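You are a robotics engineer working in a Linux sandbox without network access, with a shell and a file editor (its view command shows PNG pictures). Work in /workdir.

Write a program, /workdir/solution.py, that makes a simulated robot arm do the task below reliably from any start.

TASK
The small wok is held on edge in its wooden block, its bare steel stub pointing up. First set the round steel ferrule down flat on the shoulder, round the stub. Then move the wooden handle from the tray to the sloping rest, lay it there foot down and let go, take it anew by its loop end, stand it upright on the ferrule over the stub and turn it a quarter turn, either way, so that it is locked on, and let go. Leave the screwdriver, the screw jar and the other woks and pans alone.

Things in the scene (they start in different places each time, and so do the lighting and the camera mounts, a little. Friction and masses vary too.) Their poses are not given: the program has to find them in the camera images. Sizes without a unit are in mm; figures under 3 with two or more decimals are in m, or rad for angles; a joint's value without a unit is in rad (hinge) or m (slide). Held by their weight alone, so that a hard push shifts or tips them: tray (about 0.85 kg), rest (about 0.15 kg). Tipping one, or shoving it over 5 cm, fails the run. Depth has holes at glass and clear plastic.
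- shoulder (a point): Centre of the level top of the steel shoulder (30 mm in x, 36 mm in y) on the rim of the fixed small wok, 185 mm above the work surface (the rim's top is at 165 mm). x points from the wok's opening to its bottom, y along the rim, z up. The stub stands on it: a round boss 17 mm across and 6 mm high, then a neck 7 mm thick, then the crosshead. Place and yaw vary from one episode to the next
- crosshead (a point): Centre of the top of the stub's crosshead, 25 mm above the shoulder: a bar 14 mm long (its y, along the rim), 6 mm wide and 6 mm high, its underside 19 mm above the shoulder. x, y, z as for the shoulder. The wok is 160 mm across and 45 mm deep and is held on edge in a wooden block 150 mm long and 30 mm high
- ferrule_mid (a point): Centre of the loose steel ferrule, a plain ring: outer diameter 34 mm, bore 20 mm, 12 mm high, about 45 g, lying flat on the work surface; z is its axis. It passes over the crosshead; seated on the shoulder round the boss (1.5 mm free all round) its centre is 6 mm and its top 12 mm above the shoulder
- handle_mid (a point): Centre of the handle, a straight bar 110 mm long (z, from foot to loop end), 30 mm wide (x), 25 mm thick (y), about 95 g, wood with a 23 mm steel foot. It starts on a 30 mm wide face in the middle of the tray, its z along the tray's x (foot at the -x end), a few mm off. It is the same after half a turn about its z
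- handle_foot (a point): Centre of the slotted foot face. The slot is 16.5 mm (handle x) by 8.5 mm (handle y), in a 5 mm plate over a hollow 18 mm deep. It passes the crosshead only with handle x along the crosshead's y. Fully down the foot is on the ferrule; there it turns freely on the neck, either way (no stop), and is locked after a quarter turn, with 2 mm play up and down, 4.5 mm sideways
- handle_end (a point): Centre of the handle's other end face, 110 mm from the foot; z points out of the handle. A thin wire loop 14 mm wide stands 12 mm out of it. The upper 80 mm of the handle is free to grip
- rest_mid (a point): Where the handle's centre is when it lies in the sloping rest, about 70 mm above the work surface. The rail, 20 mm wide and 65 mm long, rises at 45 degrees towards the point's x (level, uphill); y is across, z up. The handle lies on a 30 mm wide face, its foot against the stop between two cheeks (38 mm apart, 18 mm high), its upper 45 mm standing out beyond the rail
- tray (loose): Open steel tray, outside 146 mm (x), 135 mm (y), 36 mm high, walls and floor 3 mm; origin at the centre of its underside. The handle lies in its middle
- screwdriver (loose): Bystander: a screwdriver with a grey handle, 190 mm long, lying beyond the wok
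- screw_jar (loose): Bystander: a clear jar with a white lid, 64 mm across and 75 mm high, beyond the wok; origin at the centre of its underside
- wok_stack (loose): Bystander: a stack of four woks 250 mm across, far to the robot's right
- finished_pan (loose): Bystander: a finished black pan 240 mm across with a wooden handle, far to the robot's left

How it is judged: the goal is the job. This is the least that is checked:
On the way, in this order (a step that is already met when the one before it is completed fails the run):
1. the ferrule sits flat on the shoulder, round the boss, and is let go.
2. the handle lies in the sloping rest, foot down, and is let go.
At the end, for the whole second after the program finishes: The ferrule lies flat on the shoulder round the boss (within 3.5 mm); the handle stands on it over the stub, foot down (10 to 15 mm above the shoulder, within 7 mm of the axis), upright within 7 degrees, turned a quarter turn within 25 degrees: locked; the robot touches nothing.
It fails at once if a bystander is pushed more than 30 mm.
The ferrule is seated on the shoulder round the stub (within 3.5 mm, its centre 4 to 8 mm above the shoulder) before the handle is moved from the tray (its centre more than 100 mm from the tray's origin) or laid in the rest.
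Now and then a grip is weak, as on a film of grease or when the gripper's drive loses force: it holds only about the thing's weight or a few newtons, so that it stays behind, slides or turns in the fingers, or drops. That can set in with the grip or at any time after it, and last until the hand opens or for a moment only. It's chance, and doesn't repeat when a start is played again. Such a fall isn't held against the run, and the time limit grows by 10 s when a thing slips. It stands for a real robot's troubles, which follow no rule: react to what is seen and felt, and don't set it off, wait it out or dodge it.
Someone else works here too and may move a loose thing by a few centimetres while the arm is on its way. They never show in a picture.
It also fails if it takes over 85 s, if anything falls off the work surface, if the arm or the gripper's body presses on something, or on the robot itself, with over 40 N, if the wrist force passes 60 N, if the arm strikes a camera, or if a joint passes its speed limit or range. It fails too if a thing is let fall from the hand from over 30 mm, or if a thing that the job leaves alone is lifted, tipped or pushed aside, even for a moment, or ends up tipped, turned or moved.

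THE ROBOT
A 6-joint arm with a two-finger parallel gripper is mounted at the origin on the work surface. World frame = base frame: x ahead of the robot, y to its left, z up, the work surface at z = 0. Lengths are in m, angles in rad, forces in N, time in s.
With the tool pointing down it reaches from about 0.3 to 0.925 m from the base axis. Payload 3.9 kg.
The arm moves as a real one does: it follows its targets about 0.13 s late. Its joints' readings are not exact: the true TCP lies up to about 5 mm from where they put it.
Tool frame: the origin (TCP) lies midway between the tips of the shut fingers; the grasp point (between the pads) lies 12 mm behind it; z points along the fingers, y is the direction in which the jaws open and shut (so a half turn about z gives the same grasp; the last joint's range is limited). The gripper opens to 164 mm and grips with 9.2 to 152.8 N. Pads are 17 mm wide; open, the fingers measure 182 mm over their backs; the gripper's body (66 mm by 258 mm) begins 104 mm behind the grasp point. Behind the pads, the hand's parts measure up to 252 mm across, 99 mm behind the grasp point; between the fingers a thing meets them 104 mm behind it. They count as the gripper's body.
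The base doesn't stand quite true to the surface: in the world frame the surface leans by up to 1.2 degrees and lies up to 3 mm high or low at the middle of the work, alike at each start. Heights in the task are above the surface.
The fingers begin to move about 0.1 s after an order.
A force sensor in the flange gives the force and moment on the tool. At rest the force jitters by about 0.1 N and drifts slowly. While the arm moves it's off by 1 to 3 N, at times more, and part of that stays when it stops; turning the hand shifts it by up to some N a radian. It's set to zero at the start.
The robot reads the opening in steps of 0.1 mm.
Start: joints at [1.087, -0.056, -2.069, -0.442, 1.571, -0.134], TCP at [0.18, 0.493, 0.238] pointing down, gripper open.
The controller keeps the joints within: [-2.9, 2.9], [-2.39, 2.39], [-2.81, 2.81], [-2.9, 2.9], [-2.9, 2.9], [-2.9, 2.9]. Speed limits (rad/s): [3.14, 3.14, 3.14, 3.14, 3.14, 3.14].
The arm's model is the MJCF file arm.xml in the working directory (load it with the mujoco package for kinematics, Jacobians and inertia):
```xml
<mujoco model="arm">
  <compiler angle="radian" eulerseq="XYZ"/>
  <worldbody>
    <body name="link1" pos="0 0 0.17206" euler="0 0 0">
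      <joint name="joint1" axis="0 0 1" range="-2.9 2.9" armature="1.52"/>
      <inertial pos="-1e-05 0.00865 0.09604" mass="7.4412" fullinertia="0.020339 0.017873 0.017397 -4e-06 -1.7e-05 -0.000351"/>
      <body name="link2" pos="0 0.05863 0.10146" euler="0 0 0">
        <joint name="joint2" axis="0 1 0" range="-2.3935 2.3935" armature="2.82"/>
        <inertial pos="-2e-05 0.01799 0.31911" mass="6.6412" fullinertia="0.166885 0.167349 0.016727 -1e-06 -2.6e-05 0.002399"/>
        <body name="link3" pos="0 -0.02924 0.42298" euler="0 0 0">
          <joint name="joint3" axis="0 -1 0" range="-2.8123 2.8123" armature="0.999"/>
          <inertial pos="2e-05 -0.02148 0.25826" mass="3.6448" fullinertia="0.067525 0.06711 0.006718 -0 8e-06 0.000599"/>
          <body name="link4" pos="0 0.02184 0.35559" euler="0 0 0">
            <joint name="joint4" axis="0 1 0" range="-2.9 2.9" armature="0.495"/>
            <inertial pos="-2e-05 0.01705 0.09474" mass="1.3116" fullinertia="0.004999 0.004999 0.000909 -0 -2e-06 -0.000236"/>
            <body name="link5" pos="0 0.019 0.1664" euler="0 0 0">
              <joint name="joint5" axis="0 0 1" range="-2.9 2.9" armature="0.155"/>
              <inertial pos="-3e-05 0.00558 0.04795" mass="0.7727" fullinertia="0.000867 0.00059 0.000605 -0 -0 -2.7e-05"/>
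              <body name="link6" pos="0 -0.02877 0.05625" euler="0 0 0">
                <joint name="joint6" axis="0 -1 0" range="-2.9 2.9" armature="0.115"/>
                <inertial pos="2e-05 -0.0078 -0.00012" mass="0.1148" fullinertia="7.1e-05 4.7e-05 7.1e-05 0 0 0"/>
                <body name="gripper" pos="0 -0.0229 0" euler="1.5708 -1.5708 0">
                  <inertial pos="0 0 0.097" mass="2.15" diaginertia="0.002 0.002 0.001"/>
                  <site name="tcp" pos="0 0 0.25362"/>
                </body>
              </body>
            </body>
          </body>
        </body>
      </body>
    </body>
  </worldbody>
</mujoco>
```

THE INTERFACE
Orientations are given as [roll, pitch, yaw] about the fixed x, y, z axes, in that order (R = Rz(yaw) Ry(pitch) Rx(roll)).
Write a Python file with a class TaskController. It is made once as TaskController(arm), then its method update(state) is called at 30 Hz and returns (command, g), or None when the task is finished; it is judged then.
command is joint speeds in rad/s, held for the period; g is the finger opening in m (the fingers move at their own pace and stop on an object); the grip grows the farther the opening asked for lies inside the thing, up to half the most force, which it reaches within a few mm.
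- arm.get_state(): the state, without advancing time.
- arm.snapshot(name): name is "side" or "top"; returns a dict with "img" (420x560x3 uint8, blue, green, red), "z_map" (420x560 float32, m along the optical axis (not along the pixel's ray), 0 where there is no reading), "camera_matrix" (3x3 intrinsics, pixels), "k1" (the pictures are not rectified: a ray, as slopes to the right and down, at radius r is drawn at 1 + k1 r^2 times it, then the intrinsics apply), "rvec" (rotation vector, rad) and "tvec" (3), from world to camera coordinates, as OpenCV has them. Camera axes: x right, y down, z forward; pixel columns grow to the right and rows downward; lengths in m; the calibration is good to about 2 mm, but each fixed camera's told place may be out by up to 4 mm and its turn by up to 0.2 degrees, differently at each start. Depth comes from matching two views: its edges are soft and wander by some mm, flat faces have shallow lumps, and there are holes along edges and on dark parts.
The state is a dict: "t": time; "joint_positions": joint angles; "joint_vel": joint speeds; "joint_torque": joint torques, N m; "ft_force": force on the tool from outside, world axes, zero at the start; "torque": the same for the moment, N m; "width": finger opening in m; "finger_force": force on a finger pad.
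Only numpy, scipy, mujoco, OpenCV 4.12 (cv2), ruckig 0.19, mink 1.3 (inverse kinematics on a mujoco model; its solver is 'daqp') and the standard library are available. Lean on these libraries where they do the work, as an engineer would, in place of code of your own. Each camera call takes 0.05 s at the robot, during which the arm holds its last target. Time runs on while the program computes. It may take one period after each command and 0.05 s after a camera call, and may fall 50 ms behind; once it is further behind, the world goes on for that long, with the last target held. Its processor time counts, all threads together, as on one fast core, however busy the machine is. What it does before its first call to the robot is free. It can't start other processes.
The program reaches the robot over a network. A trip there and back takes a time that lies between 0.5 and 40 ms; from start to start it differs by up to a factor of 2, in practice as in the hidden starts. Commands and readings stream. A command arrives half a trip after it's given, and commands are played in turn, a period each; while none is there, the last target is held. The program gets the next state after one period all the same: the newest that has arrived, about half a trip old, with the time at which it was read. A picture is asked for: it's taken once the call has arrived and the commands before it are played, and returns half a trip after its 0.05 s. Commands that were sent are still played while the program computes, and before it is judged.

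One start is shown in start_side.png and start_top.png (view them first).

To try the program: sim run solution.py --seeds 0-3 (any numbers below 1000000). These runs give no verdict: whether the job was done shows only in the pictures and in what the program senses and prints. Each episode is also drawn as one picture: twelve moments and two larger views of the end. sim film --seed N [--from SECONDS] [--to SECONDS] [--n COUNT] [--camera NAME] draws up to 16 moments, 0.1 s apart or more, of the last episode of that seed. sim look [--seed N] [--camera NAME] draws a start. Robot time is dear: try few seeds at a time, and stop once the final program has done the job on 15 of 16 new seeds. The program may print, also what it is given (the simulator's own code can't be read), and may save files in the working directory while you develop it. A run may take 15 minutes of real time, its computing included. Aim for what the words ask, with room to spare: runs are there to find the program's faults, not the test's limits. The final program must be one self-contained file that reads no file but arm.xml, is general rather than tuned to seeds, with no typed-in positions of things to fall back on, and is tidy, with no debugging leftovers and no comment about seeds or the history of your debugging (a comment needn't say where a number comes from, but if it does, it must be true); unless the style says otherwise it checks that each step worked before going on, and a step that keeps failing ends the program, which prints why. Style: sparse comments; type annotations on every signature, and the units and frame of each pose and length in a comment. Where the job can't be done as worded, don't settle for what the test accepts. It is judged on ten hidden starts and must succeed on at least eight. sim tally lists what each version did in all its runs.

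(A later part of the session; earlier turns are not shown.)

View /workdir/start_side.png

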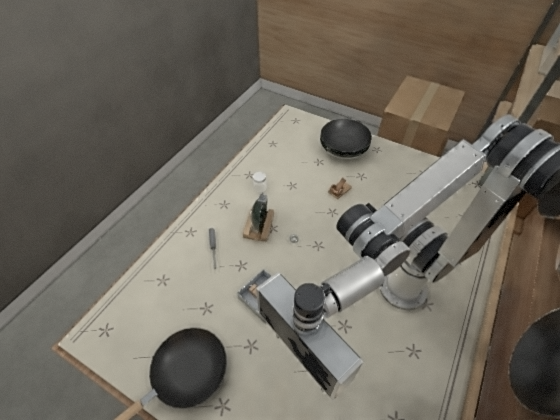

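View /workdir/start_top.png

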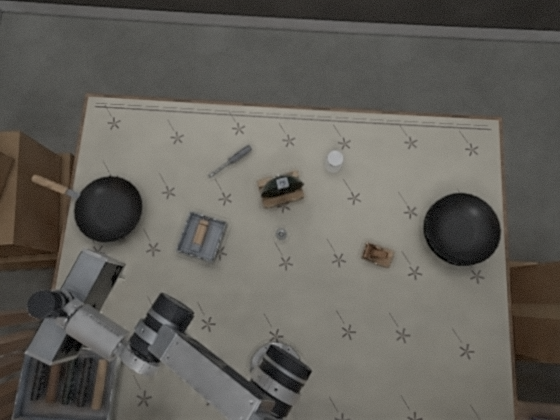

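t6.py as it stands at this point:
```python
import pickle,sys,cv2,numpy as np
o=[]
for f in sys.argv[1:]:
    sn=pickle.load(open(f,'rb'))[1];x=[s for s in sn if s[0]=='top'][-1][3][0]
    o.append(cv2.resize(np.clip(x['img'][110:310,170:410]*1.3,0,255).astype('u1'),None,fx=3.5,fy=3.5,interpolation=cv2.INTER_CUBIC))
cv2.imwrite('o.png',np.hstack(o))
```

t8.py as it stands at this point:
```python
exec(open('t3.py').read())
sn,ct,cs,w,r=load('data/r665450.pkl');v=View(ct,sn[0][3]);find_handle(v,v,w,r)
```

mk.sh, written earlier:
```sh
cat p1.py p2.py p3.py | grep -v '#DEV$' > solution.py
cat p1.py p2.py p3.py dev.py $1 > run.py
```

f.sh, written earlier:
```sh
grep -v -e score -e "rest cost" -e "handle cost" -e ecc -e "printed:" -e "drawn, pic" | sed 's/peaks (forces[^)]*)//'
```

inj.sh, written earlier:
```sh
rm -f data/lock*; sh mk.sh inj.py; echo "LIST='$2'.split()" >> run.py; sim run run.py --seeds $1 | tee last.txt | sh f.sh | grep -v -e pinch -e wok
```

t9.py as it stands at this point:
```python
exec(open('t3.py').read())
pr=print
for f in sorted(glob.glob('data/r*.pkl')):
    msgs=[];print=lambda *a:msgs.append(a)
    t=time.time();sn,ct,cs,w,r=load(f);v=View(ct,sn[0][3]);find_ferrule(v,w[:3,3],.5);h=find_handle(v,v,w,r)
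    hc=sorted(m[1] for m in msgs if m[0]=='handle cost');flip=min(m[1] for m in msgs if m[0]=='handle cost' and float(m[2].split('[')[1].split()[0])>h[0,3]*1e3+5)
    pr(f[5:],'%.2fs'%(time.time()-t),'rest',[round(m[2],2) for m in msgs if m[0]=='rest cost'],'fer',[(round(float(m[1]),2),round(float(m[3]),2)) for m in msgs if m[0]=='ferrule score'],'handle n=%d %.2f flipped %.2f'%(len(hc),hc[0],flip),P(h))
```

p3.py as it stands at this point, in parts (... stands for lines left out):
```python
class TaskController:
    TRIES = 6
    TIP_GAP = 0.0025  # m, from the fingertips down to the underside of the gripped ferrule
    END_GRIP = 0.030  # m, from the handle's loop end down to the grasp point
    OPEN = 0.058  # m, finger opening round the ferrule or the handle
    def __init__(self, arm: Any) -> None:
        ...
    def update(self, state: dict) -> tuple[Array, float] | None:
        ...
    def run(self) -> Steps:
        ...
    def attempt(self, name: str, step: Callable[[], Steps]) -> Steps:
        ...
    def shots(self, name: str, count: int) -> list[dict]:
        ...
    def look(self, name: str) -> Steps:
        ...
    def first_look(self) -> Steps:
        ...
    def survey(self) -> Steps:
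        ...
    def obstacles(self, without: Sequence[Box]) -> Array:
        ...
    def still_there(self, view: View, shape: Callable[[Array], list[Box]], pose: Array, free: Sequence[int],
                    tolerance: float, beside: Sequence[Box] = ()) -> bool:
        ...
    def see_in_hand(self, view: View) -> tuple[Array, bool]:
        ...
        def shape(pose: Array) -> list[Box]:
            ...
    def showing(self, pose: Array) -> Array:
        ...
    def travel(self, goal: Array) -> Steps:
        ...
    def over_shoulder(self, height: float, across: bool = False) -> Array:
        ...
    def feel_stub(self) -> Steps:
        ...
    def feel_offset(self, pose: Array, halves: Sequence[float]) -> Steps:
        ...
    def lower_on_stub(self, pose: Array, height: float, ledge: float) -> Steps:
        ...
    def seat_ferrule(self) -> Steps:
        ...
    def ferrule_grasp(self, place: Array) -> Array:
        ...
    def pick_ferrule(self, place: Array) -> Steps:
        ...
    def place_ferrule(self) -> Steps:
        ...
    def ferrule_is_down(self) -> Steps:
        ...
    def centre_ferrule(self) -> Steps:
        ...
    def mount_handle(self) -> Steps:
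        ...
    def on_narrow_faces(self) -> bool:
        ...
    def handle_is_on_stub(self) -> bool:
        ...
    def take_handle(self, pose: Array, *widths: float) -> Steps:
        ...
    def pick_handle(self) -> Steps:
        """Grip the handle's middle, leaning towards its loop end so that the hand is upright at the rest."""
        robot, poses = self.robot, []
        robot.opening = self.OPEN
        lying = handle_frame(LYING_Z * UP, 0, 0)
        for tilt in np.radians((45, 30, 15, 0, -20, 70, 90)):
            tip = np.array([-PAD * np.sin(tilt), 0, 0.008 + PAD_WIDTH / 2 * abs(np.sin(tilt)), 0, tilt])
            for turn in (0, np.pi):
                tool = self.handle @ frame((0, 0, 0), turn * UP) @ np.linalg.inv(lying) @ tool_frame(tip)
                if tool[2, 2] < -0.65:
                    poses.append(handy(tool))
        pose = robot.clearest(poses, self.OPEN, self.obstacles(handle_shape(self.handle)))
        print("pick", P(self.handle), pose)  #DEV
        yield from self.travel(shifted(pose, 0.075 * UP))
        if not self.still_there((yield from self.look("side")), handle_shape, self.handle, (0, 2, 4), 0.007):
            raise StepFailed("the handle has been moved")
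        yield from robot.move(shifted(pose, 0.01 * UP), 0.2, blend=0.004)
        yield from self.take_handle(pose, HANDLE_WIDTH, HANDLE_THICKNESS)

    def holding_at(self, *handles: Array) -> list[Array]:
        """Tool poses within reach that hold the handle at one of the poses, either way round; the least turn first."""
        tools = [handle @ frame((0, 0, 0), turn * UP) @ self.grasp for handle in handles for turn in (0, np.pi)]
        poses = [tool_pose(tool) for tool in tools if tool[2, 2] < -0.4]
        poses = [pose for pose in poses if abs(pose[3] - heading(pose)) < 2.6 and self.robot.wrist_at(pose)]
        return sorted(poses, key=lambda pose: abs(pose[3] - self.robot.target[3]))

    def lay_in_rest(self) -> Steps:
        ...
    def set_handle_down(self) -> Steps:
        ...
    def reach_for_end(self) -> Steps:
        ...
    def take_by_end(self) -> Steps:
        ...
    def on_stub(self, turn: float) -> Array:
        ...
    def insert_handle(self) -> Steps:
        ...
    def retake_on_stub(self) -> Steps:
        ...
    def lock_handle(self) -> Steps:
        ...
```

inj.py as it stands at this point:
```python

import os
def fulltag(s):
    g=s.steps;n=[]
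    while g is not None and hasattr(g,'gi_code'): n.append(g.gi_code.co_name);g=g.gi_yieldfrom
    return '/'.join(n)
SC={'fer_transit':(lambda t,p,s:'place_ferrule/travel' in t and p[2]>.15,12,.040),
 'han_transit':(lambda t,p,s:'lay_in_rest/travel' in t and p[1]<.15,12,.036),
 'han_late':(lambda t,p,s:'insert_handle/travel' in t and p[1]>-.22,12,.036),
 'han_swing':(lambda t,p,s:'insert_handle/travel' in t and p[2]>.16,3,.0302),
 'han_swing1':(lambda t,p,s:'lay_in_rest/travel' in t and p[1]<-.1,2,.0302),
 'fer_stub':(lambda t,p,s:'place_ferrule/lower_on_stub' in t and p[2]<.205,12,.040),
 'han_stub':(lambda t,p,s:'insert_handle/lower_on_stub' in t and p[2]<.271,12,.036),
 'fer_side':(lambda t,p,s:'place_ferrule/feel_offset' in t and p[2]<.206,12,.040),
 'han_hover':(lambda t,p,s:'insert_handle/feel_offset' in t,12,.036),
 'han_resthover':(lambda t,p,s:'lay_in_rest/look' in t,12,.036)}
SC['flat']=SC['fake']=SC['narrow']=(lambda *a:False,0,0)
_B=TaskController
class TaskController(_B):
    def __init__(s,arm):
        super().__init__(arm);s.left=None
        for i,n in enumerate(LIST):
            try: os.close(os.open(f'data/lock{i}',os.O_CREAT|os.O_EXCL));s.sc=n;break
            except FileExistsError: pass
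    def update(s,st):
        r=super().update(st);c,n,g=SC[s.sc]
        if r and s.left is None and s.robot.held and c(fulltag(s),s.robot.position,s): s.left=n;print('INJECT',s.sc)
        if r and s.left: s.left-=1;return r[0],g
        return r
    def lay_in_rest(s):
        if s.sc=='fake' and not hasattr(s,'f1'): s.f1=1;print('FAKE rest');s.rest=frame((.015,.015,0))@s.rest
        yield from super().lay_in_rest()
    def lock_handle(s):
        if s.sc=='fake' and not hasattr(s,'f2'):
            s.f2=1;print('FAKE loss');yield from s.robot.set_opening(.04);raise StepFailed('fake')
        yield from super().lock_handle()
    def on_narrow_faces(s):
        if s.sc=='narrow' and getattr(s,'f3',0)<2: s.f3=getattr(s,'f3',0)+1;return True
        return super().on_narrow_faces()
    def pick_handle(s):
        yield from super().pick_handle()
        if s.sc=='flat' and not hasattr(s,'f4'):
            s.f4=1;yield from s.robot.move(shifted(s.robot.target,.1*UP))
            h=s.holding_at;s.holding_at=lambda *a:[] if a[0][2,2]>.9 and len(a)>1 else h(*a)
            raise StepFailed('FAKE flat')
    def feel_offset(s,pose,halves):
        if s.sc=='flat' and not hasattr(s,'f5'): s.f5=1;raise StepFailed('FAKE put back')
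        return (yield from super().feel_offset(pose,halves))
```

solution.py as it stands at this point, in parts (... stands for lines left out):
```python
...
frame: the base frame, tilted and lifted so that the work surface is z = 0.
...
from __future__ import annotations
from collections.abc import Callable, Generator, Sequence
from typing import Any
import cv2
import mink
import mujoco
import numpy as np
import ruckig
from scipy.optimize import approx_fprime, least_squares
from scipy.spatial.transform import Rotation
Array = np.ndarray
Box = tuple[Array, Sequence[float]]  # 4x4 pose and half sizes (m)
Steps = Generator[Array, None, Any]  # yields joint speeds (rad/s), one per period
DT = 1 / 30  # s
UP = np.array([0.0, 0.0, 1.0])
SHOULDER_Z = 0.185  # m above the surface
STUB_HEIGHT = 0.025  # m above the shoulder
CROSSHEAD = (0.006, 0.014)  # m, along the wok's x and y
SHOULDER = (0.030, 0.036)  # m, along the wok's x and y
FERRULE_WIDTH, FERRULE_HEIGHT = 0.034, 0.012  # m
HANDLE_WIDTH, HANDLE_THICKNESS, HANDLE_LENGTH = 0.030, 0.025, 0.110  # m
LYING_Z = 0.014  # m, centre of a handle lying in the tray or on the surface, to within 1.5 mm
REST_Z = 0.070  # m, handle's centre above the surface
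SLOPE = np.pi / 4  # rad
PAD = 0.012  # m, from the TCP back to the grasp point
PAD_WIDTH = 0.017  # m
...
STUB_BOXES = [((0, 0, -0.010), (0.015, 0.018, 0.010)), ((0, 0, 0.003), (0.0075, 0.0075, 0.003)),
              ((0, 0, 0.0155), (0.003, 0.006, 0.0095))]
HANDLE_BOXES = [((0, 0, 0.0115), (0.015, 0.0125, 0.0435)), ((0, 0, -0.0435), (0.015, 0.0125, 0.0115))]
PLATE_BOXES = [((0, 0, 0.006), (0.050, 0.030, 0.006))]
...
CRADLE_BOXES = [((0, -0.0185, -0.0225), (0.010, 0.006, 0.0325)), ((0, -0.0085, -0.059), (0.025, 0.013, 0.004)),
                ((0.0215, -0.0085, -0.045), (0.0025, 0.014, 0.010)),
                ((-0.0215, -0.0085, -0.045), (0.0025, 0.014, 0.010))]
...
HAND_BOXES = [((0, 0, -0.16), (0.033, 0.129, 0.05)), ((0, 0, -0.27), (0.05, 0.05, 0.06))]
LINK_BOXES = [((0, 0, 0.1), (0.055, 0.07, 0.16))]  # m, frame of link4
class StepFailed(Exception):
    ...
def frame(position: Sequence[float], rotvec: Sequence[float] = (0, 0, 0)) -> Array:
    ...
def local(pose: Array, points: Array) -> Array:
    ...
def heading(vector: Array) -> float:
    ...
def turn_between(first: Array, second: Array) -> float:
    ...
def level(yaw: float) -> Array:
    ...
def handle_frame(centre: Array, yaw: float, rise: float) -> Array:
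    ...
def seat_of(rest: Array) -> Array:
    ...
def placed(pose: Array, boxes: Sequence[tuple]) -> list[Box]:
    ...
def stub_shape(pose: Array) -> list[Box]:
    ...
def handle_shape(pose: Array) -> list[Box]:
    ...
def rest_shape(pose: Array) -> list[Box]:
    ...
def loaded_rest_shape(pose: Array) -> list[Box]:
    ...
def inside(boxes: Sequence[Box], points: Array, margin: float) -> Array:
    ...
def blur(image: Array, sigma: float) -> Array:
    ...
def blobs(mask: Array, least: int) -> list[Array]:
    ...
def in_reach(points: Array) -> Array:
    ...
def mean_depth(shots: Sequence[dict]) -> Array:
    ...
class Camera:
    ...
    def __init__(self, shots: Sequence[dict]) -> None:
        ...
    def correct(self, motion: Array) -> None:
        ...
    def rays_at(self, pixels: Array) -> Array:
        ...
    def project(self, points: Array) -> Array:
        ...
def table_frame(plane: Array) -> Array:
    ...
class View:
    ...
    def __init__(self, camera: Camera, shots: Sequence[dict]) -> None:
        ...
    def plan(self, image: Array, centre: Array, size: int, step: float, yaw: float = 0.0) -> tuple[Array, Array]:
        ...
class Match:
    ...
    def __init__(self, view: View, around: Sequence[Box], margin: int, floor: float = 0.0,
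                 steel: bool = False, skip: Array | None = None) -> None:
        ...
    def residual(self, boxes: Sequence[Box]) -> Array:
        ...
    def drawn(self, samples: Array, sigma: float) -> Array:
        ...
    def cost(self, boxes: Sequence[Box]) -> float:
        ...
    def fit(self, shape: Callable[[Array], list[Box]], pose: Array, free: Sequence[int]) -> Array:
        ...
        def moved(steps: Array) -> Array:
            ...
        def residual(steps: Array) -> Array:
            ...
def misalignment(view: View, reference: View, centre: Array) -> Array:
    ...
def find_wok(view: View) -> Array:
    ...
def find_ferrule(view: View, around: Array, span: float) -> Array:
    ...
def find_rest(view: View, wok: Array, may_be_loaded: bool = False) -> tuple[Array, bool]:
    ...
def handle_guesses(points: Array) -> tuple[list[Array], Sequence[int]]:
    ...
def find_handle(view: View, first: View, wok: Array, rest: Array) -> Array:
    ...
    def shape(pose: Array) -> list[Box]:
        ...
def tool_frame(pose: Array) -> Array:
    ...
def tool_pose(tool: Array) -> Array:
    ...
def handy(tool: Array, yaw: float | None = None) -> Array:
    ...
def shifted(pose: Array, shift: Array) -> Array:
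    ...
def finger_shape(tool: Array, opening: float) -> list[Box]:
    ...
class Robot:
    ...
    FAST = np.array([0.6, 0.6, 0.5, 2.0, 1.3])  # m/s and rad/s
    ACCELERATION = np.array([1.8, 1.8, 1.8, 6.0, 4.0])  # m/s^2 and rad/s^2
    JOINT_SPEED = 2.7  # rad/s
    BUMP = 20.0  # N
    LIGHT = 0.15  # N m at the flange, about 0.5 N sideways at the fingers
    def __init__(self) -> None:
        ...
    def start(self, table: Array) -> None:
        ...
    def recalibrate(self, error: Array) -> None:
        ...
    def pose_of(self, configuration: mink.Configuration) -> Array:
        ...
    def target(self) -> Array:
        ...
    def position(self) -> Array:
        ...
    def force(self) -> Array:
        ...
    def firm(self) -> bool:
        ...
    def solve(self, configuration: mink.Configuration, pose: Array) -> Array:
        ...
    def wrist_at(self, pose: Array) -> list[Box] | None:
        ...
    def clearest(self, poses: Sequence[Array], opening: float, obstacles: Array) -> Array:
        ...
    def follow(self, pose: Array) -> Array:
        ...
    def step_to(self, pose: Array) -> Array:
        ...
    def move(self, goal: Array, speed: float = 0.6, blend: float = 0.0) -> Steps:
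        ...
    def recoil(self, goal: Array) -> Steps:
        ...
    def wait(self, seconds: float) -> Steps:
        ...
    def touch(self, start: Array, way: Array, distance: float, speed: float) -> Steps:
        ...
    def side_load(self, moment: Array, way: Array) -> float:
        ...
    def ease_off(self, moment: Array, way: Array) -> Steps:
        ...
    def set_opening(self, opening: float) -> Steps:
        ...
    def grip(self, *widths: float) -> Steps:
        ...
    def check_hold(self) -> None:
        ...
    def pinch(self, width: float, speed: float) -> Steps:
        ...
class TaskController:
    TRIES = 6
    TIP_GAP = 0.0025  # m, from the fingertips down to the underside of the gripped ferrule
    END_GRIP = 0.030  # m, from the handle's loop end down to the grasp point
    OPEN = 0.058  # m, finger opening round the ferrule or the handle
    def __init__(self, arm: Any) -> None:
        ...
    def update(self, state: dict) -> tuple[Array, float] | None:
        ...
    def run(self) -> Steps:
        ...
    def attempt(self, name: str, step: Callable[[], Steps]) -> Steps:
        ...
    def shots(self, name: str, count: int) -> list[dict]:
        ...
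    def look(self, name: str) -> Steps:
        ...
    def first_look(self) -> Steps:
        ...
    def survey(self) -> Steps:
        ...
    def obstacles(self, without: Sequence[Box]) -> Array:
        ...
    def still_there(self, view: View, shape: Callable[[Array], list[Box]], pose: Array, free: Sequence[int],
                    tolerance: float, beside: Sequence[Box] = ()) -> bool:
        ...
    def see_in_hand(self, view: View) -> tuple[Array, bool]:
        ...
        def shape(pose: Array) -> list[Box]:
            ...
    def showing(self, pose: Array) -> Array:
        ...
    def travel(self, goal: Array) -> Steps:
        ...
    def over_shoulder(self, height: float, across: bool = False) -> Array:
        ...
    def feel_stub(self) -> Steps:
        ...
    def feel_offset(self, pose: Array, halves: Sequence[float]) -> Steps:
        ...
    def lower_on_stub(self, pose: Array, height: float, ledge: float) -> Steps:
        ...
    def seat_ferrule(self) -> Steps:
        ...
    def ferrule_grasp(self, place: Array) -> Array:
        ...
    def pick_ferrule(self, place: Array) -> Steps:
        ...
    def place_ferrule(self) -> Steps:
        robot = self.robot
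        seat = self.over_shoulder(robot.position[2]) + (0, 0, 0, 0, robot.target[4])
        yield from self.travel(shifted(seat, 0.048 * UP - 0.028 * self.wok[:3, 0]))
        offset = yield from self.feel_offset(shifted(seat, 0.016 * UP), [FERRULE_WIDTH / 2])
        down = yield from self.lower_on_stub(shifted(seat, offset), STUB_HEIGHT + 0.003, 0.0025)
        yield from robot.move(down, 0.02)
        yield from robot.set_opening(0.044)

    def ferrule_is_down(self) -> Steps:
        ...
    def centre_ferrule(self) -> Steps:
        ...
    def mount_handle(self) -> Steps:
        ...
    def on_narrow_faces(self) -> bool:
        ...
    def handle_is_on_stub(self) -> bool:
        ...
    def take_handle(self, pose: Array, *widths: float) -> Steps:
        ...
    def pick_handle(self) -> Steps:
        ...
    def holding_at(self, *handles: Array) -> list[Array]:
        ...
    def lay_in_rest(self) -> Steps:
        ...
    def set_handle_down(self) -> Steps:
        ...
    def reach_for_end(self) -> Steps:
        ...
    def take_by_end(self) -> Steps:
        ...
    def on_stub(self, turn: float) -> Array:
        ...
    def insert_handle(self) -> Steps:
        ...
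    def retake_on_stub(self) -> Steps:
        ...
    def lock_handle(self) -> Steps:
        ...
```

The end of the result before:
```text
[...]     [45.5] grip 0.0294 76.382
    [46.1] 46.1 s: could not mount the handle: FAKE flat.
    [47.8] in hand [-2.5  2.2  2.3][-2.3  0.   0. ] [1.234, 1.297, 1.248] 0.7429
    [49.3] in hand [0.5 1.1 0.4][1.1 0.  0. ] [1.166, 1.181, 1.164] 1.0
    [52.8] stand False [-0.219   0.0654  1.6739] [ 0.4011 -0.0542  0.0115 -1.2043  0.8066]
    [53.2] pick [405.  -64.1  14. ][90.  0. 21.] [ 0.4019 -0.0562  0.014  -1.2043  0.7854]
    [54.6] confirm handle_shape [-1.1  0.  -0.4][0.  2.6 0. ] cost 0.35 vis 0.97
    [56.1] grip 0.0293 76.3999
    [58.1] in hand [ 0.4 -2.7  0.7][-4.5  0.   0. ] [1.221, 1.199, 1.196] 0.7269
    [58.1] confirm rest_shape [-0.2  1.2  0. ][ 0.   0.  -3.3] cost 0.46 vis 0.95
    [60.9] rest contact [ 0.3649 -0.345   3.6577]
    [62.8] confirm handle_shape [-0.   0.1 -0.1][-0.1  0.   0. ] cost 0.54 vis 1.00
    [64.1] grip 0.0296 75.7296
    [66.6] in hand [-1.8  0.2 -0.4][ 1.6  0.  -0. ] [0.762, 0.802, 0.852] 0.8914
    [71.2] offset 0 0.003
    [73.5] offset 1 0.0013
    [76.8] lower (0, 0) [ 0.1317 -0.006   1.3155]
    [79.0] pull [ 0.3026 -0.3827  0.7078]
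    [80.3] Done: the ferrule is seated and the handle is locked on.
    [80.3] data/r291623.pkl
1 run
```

```bash
cd /workdir; python t6.py data/r542074.pkl; grep "handle cost" last.txt | tail -1; cat > t8.py <<'E'
exec(open('t3.py').read())
sn,ct,cs,w,r=load('data/r542074.pkl');f=View(ct,sn[0][3]);v=View(ct,[s for s in sn if s[0]=='top'][1][3]);h=find_handle(v,f,w,r);print(P(h),P(np.linalg.inv(w)@h))
E
python t8.py
```

View /workdir/o.png

```text
    [41.9] handle cost 0.5952 [431.6 295.2  15.3][  0.8 -89.8 156.9]
rest cost rest_shape 0.3782298885190152 [ 411.3 -322.6    0. ][   0.     0.  -105.8]
ecc 0.9235938217970302
handle cost 0.5150021538023996 [523.   35.    9.9][  83.5    0.  -172.1]
handle cost 0.5794883115812661 [523.4  36.2   9. ][  0.6 -82.9 -82.3]
handle cost 0.3246061766572603 [521.3  46.3  11.6][91.8 -0.   8.3]
handle cost 0.38160438862020923 [520.7  46.2  11. ][-179.2  -89.1  -82.1]
[521.3  46.3  14. ][90.   0.   8.3] [ -80.6  -35.  -171. ][90.  -0.  26.2]
```

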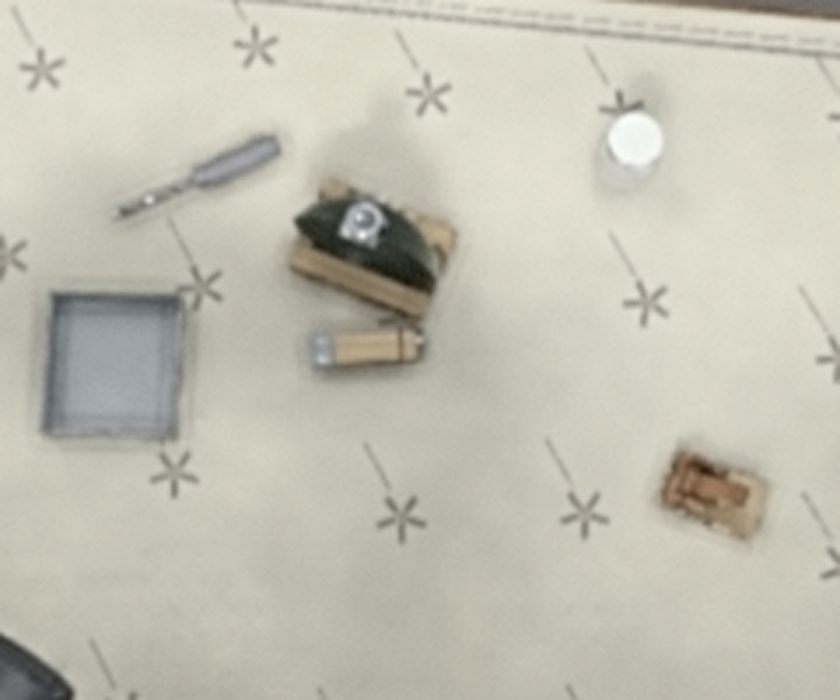

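```bash
cd /workdir; python - <<'E'
s=open('p3.py').read()
s=s.replace('''        pose = robot.clearest(poses, self.OPEN, self.obstacles(handle_shape(self.handle)))
''','''        try:
            pose = robot.clearest(poses, self.OPEN, self.obstacles(handle_shape(self.handle)))
        except StepFailed:
            side = np.sign(local(self.wok, self.handle[:3, 3])[0])
            yield from self.shift_handle(0.09 * side * self.wok[:3, 0])
            raise StepFailed("the handle lay too near the wok, and has been moved away from it") from None
''')
s=s.replace('''    def holding_at(''','''    def shift_handle(self, shift: Array) -> Steps:
        """Grip the lying handle end to end and set it down again a level shift (m) away."""
        robot, axis, opening = self.robot, self.handle[:3, 2], HANDLE_LENGTH + 0.036
        obstacles = self.obstacles(handle_shape(self.handle))
        middle = self.handle[:3, 3] + 0.006 * axis  # with the loop
        pose = handy(tool_frame(np.r_[middle[:2], 0.006, heading(axis) + np.pi / 2, 0]))
        if inside(handle_shape(frame(shift) @ self.handle), obstacles, 0.01).sum() > 2:
            raise StepFailed("there is no room for the handle")
        for each in (pose, shifted(pose, shift)):
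            robot.clearest([each], opening, obstacles)
        robot.opening = opening
        yield from self.travel(shifted(pose, 0.05 * UP))
        yield from robot.move(pose, 0.06)
        yield from robot.set_opening(HANDLE_LENGTH - 0.003)
        print("shift", robot.state["width"], robot.state["finger_force"])  #DEV
        for step in (0.008 * UP, shift + 0.008 * UP, shift + 0.002 * UP):
            yield from robot.move(shifted(pose, step), 0.15)
        yield from robot.set_opening(opening)

    def holding_at(''',1)
open('p3.py','w').write(s)
s=open('inj.py').read()
s=s.replace("SC['flat']=","SC['near']=SC['flat']=")
s=s.replace('''        yield from super().pick_handle()
''','''        yield from super().pick_handle()
        if s.sc=='near' and not hasattr(s,'f4'):
            s.f4=1;r=s.robot;c=s.wok[:3,3]*(1,1,0)-.19*s.wok[:3,0]+.0135*UP
            H=handle_frame(c,heading(s.wok[:3,0])-np.pi/2+.1,0);p=s.holding_at(H)[0]
            yield from s.travel(shifted(p,.02*UP));yield from r.move(shifted(p,.003*UP),.04);yield from r.set_opening(.058)
            s.handle=H;yield from s.shift_handle(.095*s.wok[:3,0]);raise StepFailed('FAKE near')
''')
open('inj.py','w').write(s)
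E
sh inj.sh 22 near
```

```text
seed 22: ran (79.43 s, 2.3 s of it while the program computed)
  : {'wrist_N': 24.11, 'joint_speed': 0.71}
    [11.4] ferrule [ 0.4358 -0.0823  0.    ] [0.0017 0.0009 0.    ] [ 0.4358 -0.0823  0.     -0.4774  0.    ]
    [14.7] table [ 0.      0.0001 -0.0018]
    [15.3] grip 0.0319 76.3976
    [16.8] WEAK force 32.0605 feel_offset/feel_offset/move
    [20.8] offset 0 0.001
    [25.2] lower (0, 0) [ 0.1088 -0.02    1.3347]
    [26.3] ferrule down True 0.0271
    [26.4] pick [427.7 320.   14. ][ 90.    0.  110.3] [0.4197 0.3171 0.014  0.3545 0.7854]
    [28.6] confirm handle_shape [-0.9  0.  -1.1][ 0.  -0.3  0. ] cost 0.69 vis 0.75
    [30.1] grip 0.0294 76.3927
    [36.7] shift 0.1197 76.4081
    [38.3] 38.3 s: could not mount the handle: FAKE near.
    [45.1] shift 0.1197 76.4011
    [49.3] pick [421.3 -22.8  14. ][90.   0.  10.3] [ 0.4198 -0.0144  0.014  -1.3917  0.7854]
    [52.3] confirm handle_shape [ 0.2  0.  -0.1][0.  0.9 0. ] cost 0.34 vis 0.93
    [53.8] grip 0.0294 76.1293
    [55.8] in hand [ 0.1 -1.5  1.3][-0.6  0.  -0. ] [0.969, 0.965, 0.964] 0.6609
    [55.8] confirm rest_shape [-1.4  1.6  0. ][ 0.   0.  -2.5] cost 0.38 vis 0.97
    [58.6] rest contact [ 0.2211 -0.1187  3.4318]
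    [60.5] confirm handle_shape [-1.6 -0.7  5.4][ 1.  0. -0.] cost 0.54 vis 1.00
    [61.8] grip 0.0296 75.7369
    [64.3] in hand [0.4 2.5 1.2][4. 0. 0.] [0.93, 0.962, 0.924] 0.9105
    [69.0] offset 0 0.0033
    [71.3] offset 1 0.0013
    [74.7] lower (0, 0) [ 0.1108 -0.0189  0.6783]
    [76.8] pull [ 0.3654 -0.4658  0.8582]
    [78.1] Done: the ferrule is seated and the handle is locked on.
    [78.1] data/r156919.pkl
1 run
```

```bash
cd /workdir; sed -i 's/STUB_HEIGHT + 0.003, 0.0025)/STUB_HEIGHT + 0.003, 0.009)/' p3.py; sh mk.sh; python -m pyflakes solution.py 2>&1|head; awk 'length>120{print FILENAME": "FNR": "length}' solution.py; wc -l solution.py; grep -n "DEV\|print(" solution.py; sed -n '/^class TaskController/,$p' solution.py | head -330
```

```text
solution.py: 303: 121
solution.py: 335: 123
solution.py: 393: 129
solution.py: 1019: 122
solution.py: 1111: 125
1209 solution.py
709:            print("Done: the ferrule is seated and the handle is locked on.")
711:            print(f"Giving up: {failure}.")
719:                print(f"{self.robot.state['t']:.1f} s: could not {name}: {failure}.")
class TaskController:
    TRIES = 6
    TIP_GAP = 0.0025  # m, from the fingertips down to the underside of the gripped ferrule
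    END_GRIP = 0.030  # m, from the handle's loop end down to the grasp point
    OPEN = 0.058  # m, finger opening round the ferrule or the handle

    def __init__(self, arm: Any) -> None:
        cv2.setNumThreads(1)
        self.arm, self.robot, self.steps = arm, Robot(), self.run()
        self.cameras: dict[str, Camera] = {}
        self.first: View | None = None  # the first view from above
        self.top: View | None = None  # the latest one
        self.wok = self.rest = self.handle = np.eye(4)  # poses of the shoulder, the rest and the loose handle
        self.grasp = np.eye(4)  # the tool's pose in the frame of the held handle
        self.park = np.zeros(5)  # tool pose that leaves the top camera's view free
        self.ferrule_source = np.zeros(5)  # tool pose at which the ferrule was taken
        self.tried = 0  # failed tries of the current step
        self.alarms = 0  # side checks that failed in a row; each makes the next more lenient
        self.laid = False  # whether the handle has lain in the rest
        self.turned = False  # whether the handle on the stub has had its quarter turn

    def update(self, state: dict) -> tuple[Array, float] | None:
        self.robot.state = state
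        try:
            return next(self.steps), self.robot.opening
        except StopIteration:
            return None

    def run(self) -> Steps:
        try:
            yield from self.attempt("find the wok and the rest", self.first_look)
            yield from self.attempt("feel for the stub", self.feel_stub)
            yield from self.attempt("seat the ferrule", self.seat_ferrule)
            yield from self.attempt("mount the handle", self.mount_handle)
            print("Done: the ferrule is seated and the handle is locked on.")
        except StepFailed as failure:
            print(f"Giving up: {failure}.")

    def attempt(self, name: str, step: Callable[[], Steps]) -> Steps:
        for self.tried in range(self.TRIES):
            try:
                yield from step()
                return
            except StepFailed as failure:
                print(f"{self.robot.state['t']:.1f} s: could not {name}: {failure}.")
            yield from self.robot.wait(DT)
        raise StepFailed(f"{self.TRIES} tries to {name} failed")

    # Looking

    def shots(self, name: str, count: int) -> list[dict]:
        return [self.arm.snapshot(name) for _ in range(count)]

    def look(self, name: str) -> Steps:
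        yield from self.robot.wait(0.25)
        self.robot.check_hold()
        return View(self.cameras[name], self.shots(name, 3))

    def first_look(self) -> Steps:
        shots = {name: self.shots(name, 3) for name in ("top", "side")}
        top, side = Camera(shots["top"]), Camera(shots["side"])
        self.robot.start(table_frame((top.plane + side.plane) / 2))
        self.cameras = {"top": top, "side": side}
        self.first = self.top = View(top, shots["top"])
        self.wok = find_wok(self.top)
        self.rest, _ = find_rest(self.top, self.wok)
        middle = np.r_[(self.wok[:2, 3] + self.rest[:2, 3]) / 2, 0]
        motion = misalignment(View(side, shots["side"]), self.top, middle)
        side.correct(motion)
        self.robot.recalibrate((local(motion, middle) - middle) / 2)  # the two cameras are trusted alike
        self.park = self.robot.target
        yield from self.robot.wait(DT)

    def survey(self) -> Steps:
        """Take the arm out of the way and look from above."""
        if not self.robot.held:
            yield from self.robot.set_opening(max(self.robot.state["width"] + 0.01, 0.045))
        if np.linalg.norm(self.robot.target - self.park) > 0.01:
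            yield from self.robot.move(shifted(self.robot.target, 0.07 * UP), blend=0.015)
            yield from self.travel(self.park)
        self.top = yield from self.look("top")

    def obstacles(self, without: Sequence[Box]) -> Array:
        """Points (m) on what stands on the surface, but for the given boxes."""
        points = self.top.points[self.top.near & (self.top.height > 0.014) & (self.top.height < 0.225)]
        return points[~inside(without, points, 0.006)]

    def still_there(self, view: View, shape: Callable[[Array], list[Box]], pose: Array, free: Sequence[int],
                    tolerance: float, beside: Sequence[Box] = ()) -> bool:
        """False if the view shows that a thing is no longer within tolerance (m) of its pose."""
        match = Match(view, shape(pose), 4)
        if match.visible < 0.5:
            return True
        seen = match.fit(lambda guess: shape(guess) + list(beside), pose, free)
        cost = match.cost(shape(seen) + list(beside))
        shift = max(np.abs(local(pose, seen[:3, 3])).max(), 0.04 * turn_between(pose, seen))  # m
        there = max(shift / tolerance, cost) < 1 + 0.2 * self.alarms
        self.alarms = 0 if there else self.alarms + 1
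        return there

    def see_in_hand(self, view: View) -> tuple[Array, bool]:
        """The grasp as the view has it, and whether the handle has slid or swung between the pads."""
        tool = tool_frame(np.r_[self.robot.position, self.robot.target[3:]])
        expected, fingers = tool @ np.linalg.inv(self.grasp), finger_shape(tool, self.robot.held)
        pivot = frame(local(expected, tool[:3, 3] - PAD * tool[:3, 2]))
        guesses = [expected @ pivot @ frame((0, 0, 0), (swing, 0, 0)) @ np.linalg.inv(pivot) @ frame((0, 0, -slide))
                   for swing in np.radians((0, -15, 15, -30, 30, -45, 45, -65, 65)) for slide in (0, 0.018, -0.015)]

        def shape(pose: Array) -> list[Box]:
            return handle_shape(pose) + fingers

        wide = Match(view, [box for guess in guesses for box in handle_shape(guess)], 2)
        if wide.visible < 0.45:
            return self.grasp, False
        fits = [Match(view, handle_shape(guess), 4).fit(shape, guess, (0, 1, 2, 3))
                for guess in [expected] + sorted(guesses[1:], key=lambda pose: wide.cost(shape(pose)))[:2]]
        seen = min(fits, key=lambda pose: wide.cost(shape(pose)) - 0.02 * (pose is fits[0]))
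        change = np.linalg.inv(expected) @ seen
        change[0, 3] = 0  # the jaws centre the handle
        moved = np.abs(change[:3, 3]).max() > 0.010 or turn_between(expected, seen) > 0.22
        return np.linalg.inv(change) @ self.grasp, bool(moved)

    def showing(self, pose: Array) -> Array:
        """A tool pose, turned if need be so that the hand's body doesn't hide the fingers from the side."""
        end_on = heading(self.cameras["side"].pose[:3, 3] - pose[:3]) - np.pi / 2
        off = (pose[3] - end_on + np.pi / 2) % np.pi - np.pi / 2
        return np.r_[pose[:3], pose[3] - off + np.copysign(max(abs(off), np.radians(50)), off), pose[4]]

    # Moving about

    def travel(self, goal: Array) -> Steps:
        """Up, across and down to a tool pose."""
        here, cruise = self.robot.target, 0.17  # m
        if np.linalg.norm(np.linspace(here[:2], goal[:2], 30) - self.wok[:2, 3], axis=1).min() < 0.14:
            hanging = 0.08 if 0 < self.robot.held < HANDLE_WIDTH + 0.0005 else 0.0  # m below the TCP
            cruise = SHOULDER_Z + STUB_HEIGHT + 0.025 + hanging
        cruise = max(cruise, goal[2])
        start, end = np.r_[here[:2], max(here[2], cruise), here[3:]], np.r_[goal[:2], cruise, goal[3:]]
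        corners = [start, end]
        if (here[4] or goal[4]) and not all(self.robot.wrist_at(pose) for pose in np.linspace(start, end, 5)[1:-1]):
            corners = [start, np.r_[start[:4], 0], np.r_[end[:4], 0], end]  # go across with the hand upright
        for corner in corners:
            if np.abs(corner - self.robot.target).max() > 0.005:
                yield from self.robot.move(corner, blend=0.015)
        yield from self.robot.move(goal)

    def over_shoulder(self, height: float, across: bool = False) -> Array:
        """Tool pose on the stub's axis, height (m) above the shoulder, with the jaws along or across the rim."""
        yaw = heading(self.wok[:3, 0])
        return np.r_[self.wok[:3, 3] + height * UP, yaw + across * np.pi / 2, 0]

    # The stub

    def feel_stub(self) -> Steps:
        """Pinch the shoulder both ways, which ties the arm's readings to the pictures."""
        robot = self.robot
        robot.opening = 0.072
        if self.tried:
            yield from robot.wait(0.4)
        if self.tried in (1, 2):  # the fingertips may have passed over the shoulder
            robot.recalibrate(-0.004 * UP)
        yield from self.travel(self.over_shoulder(0.05, across=True))
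        # The arm yields far less outwards than sideways, so the first pinch is the slower.
        for across, width, speed in ((True, SHOULDER[0], 0.016), (False, SHOULDER[1], 0.026)):
            pose = self.over_shoulder(-0.013, across)
            yield from robot.move(pose, 0.15)
            felt = yield from robot.pinch(width, speed)
            jaw = level(pose[3] + np.pi / 2)
            robot.recalibrate(((felt - self.wok[:3, 3]) @ jaw) * jaw)
            yield from robot.set_opening(0.072 if across else self.OPEN)

    def feel_offset(self, pose: Array, halves: Sequence[float]) -> Steps:
        """Touch the crosshead's side, and then its end, with the held thing, to learn where that sits.

        pose is the tool pose that should hold the thing's lower end round the crosshead; halves (m) are its
        half sizes along the wok's x and, if it is to be felt too, y. Returns the correction to pose (m).
        """
        robot, offset = self.robot, np.zeros(3)
        for axis, half in enumerate(halves):
            way, gap = self.wok[:3, axis], (0.008, 0.0045)[axis]
            beside = shifted(pose, offset - (half + CROSSHEAD[axis] / 2) * way)
            start = shifted(beside, -gap * way)
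            if axis == 0:
                yield from robot.move(shifted(start, 0.014 * UP), blend=0.002)
                if (yield from robot.touch(shifted(start, 0.011 * UP), -UP, 0.011, 0.012)) is not None:
                    raise StepFailed("the thing sits wrongly in the fingers")
            else:
                corner = shifted(start, -(halves[0] + CROSSHEAD[0] / 2 + 0.003) * self.wok[:3, 0])
                yield from robot.move(corner, blend=0.002)
            contact = yield from robot.touch(start, way, 2 * gap + 0.002, 0.007)
            if contact is None:
                raise StepFailed("the crosshead was not felt")
            offset += ((contact - beside[:3]) @ way) * way
            yield from robot.move(shifted(robot.target, -0.002 * way), blend=0.001)
        yield from robot.move(shifted(robot.target, 0.016 * UP), blend=0.002)
        return offset

    def lower_on_stub(self, pose: Array, height: float, ledge: float) -> Steps:
        """Lower the held thing from height (m) above a tool pose until it stands; returns the tool pose there.

        If it stops more than ledge (m) too high it has caught on the stub, and is tried a little to the side.
        """
        robot = self.robot
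        yield from robot.move(shifted(pose, (height + 0.005) * UP), blend=0.002)
        for nudge in ((0, 0), (0, -1), (0, 1), (-1, 0), (1, 0)):
            start = shifted(pose, self.wok[:3, :2] @ nudge * 0.0012 + height * UP)
            contact = yield from robot.touch(start, -UP, height + 0.007, 0.009)
            if contact is None:
                raise StepFailed("the thing slides in the fingers")
            if contact[2] < pose[2] + ledge:
                return np.r_[robot.target[:2], contact[2], pose[3:]]
            height = contact[2] - pose[2] + 0.003
        raise StepFailed("the thing does not go down over the stub")

    # The ferrule

    def seat_ferrule(self) -> Steps:
        robot = self.robot
        if robot.held:
            yield from self.travel(shifted(self.ferrule_source, 0.02 * UP))
            yield from robot.touch(shifted(self.ferrule_source, 0.015 * UP), -UP, 0.018, 0.009)
            yield from robot.set_opening(self.OPEN)
        if self.tried:
            yield from self.survey()
        try:
            place = find_ferrule(self.top, self.wok[:3, 3], 0.5)
        except StepFailed:
            if not self.tried:
                raise
            yield from self.travel(self.over_shoulder(0.05))  # it may have dropped over the stub
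        else:
            yield from self.pick_ferrule(place)
            yield from self.place_ferrule()
            if (yield from self.ferrule_is_down()):
                return
        yield from self.centre_ferrule()
        if not (yield from self.ferrule_is_down()):
            raise StepFailed("the ferrule does not lie flat on the shoulder")

    def ferrule_grasp(self, place: Array) -> Array:
        """Tool pose with the fingertips on the surface round the ferrule at place (m)."""
        yaw = heading(self.wok[:3, 0])
        yaws = [self.showing(np.r_[place, yaw, 0])[3], *(yaw + np.radians((0, -25, 25, -50, 50, -75, 75)))]
        poses = [np.r_[place + PAD_WIDTH / 2 * np.sin(abs(tilt)) * UP, each, tilt]
                 for tilt in np.radians((0, -25, 25, -40, 40)) for each in yaws]
        return self.robot.clearest(poses, self.OPEN, self.obstacles(placed(frame(place), [((0, 0, 0), (0.017,) * 3)])))

    def pick_ferrule(self, place: Array) -> Steps:
        robot = self.robot
        robot.opening = self.OPEN
        for _ in range(3):
            pose = self.ferrule_grasp(place)
            hover = shifted(pose, 0.11 * UP)
            yield from robot.move(hover) if np.abs(robot.target - hover).max() < 0.07 else self.travel(hover)
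            view = yield from self.look("side")
            try:
                seen = find_ferrule(view, place, 0.07)
            except StepFailed:
                if not self.tried:
                    raise
                break  # hidden from the side, but it has just been seen from above
            if np.linalg.norm(seen - place) < 0.006:
                break
            place = seen
        else:
            raise StepFailed("the ferrule keeps moving")
        yield from robot.move(shifted(pose, 0.02 * UP), blend=0.003)
        contact = yield from robot.touch(shifted(pose, 0.01 * UP), -UP, 0.026, 0.007)
        if contact is None or contact[2] > pose[2] + 0.009:
            raise StepFailed("the surface was not felt round the ferrule")
        robot.recalibrate((contact[2] - pose[2]) * UP)
        pose = shifted(pose, self.TIP_GAP * UP)
        yield from robot.move(pose, 0.05)
        yield from robot.grip(FERRULE_WIDTH - 0.001)
        self.ferrule_source = pose

    def place_ferrule(self) -> Steps:
        robot = self.robot
        seat = self.over_shoulder(robot.position[2]) + (0, 0, 0, 0, robot.target[4])
        yield from self.travel(shifted(seat, 0.048 * UP - 0.028 * self.wok[:3, 0]))
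        offset = yield from self.feel_offset(shifted(seat, 0.016 * UP), [FERRULE_WIDTH / 2])
        down = yield from self.lower_on_stub(shifted(seat, offset), STUB_HEIGHT + 0.003, 0.009)
        yield from robot.move(down, 0.02)
        yield from robot.set_opening(0.044)

    def ferrule_is_down(self) -> Steps:
        """Whether the fingers can close just above where the seated ferrule's top should be."""
        robot = self.robot
        yield from robot.move(self.over_shoulder(FERRULE_HEIGHT + 0.002), 0.15)
        yield from robot.wait(0.1)
        yield from robot.set_opening(0.026)
        down = robot.state["width"] < 0.029
        robot.opening = self.OPEN
        yield from robot.wait(0.1 if down else 0.4)
        return down

    def centre_ferrule(self) -> Steps:
        """Nudge a ferrule that has caught on the boss to the middle, both ways, so that it drops."""
        robot = self.robot
        yield from robot.set_opening(self.OPEN)
        for across in (True, False):
            yield from robot.move(self.over_shoulder(0.005, across), 0.08)
            yield from robot.wait(0.2)
            yield from robot.set_opening(FERRULE_WIDTH - 0.002)
            yield from robot.wait(0.2)
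            there = robot.state["finger_force"] > 2
            yield from robot.set_opening(self.OPEN)
            if not there:
                raise StepFailed("the ferrule is neither on the surface nor round the stub")

    # The handle

    def mount_handle(self) -> Steps:
        if self.robot.held:
            standing = yield from self.set_handle_down()
            ready = standing and self.laid
        else:
            if self.tried:
                yield from self.survey()
                if self.handle_is_on_stub():
                    yield from self.retake_on_stub()
                    yield from self.lock_handle()
                    return
            self.rest, ready = find_rest(self.top, self.wok, may_be_loaded=self.tried > 0)
            self.handle = seat_of(self.rest) if ready else find_handle(self.top, self.first, self.wok, self.rest)
        if not ready:
            yield from self.pick_handle()
            for _ in range(2):
                if self.on_narrow_faces():
                    yield from self.set_handle_down()
```

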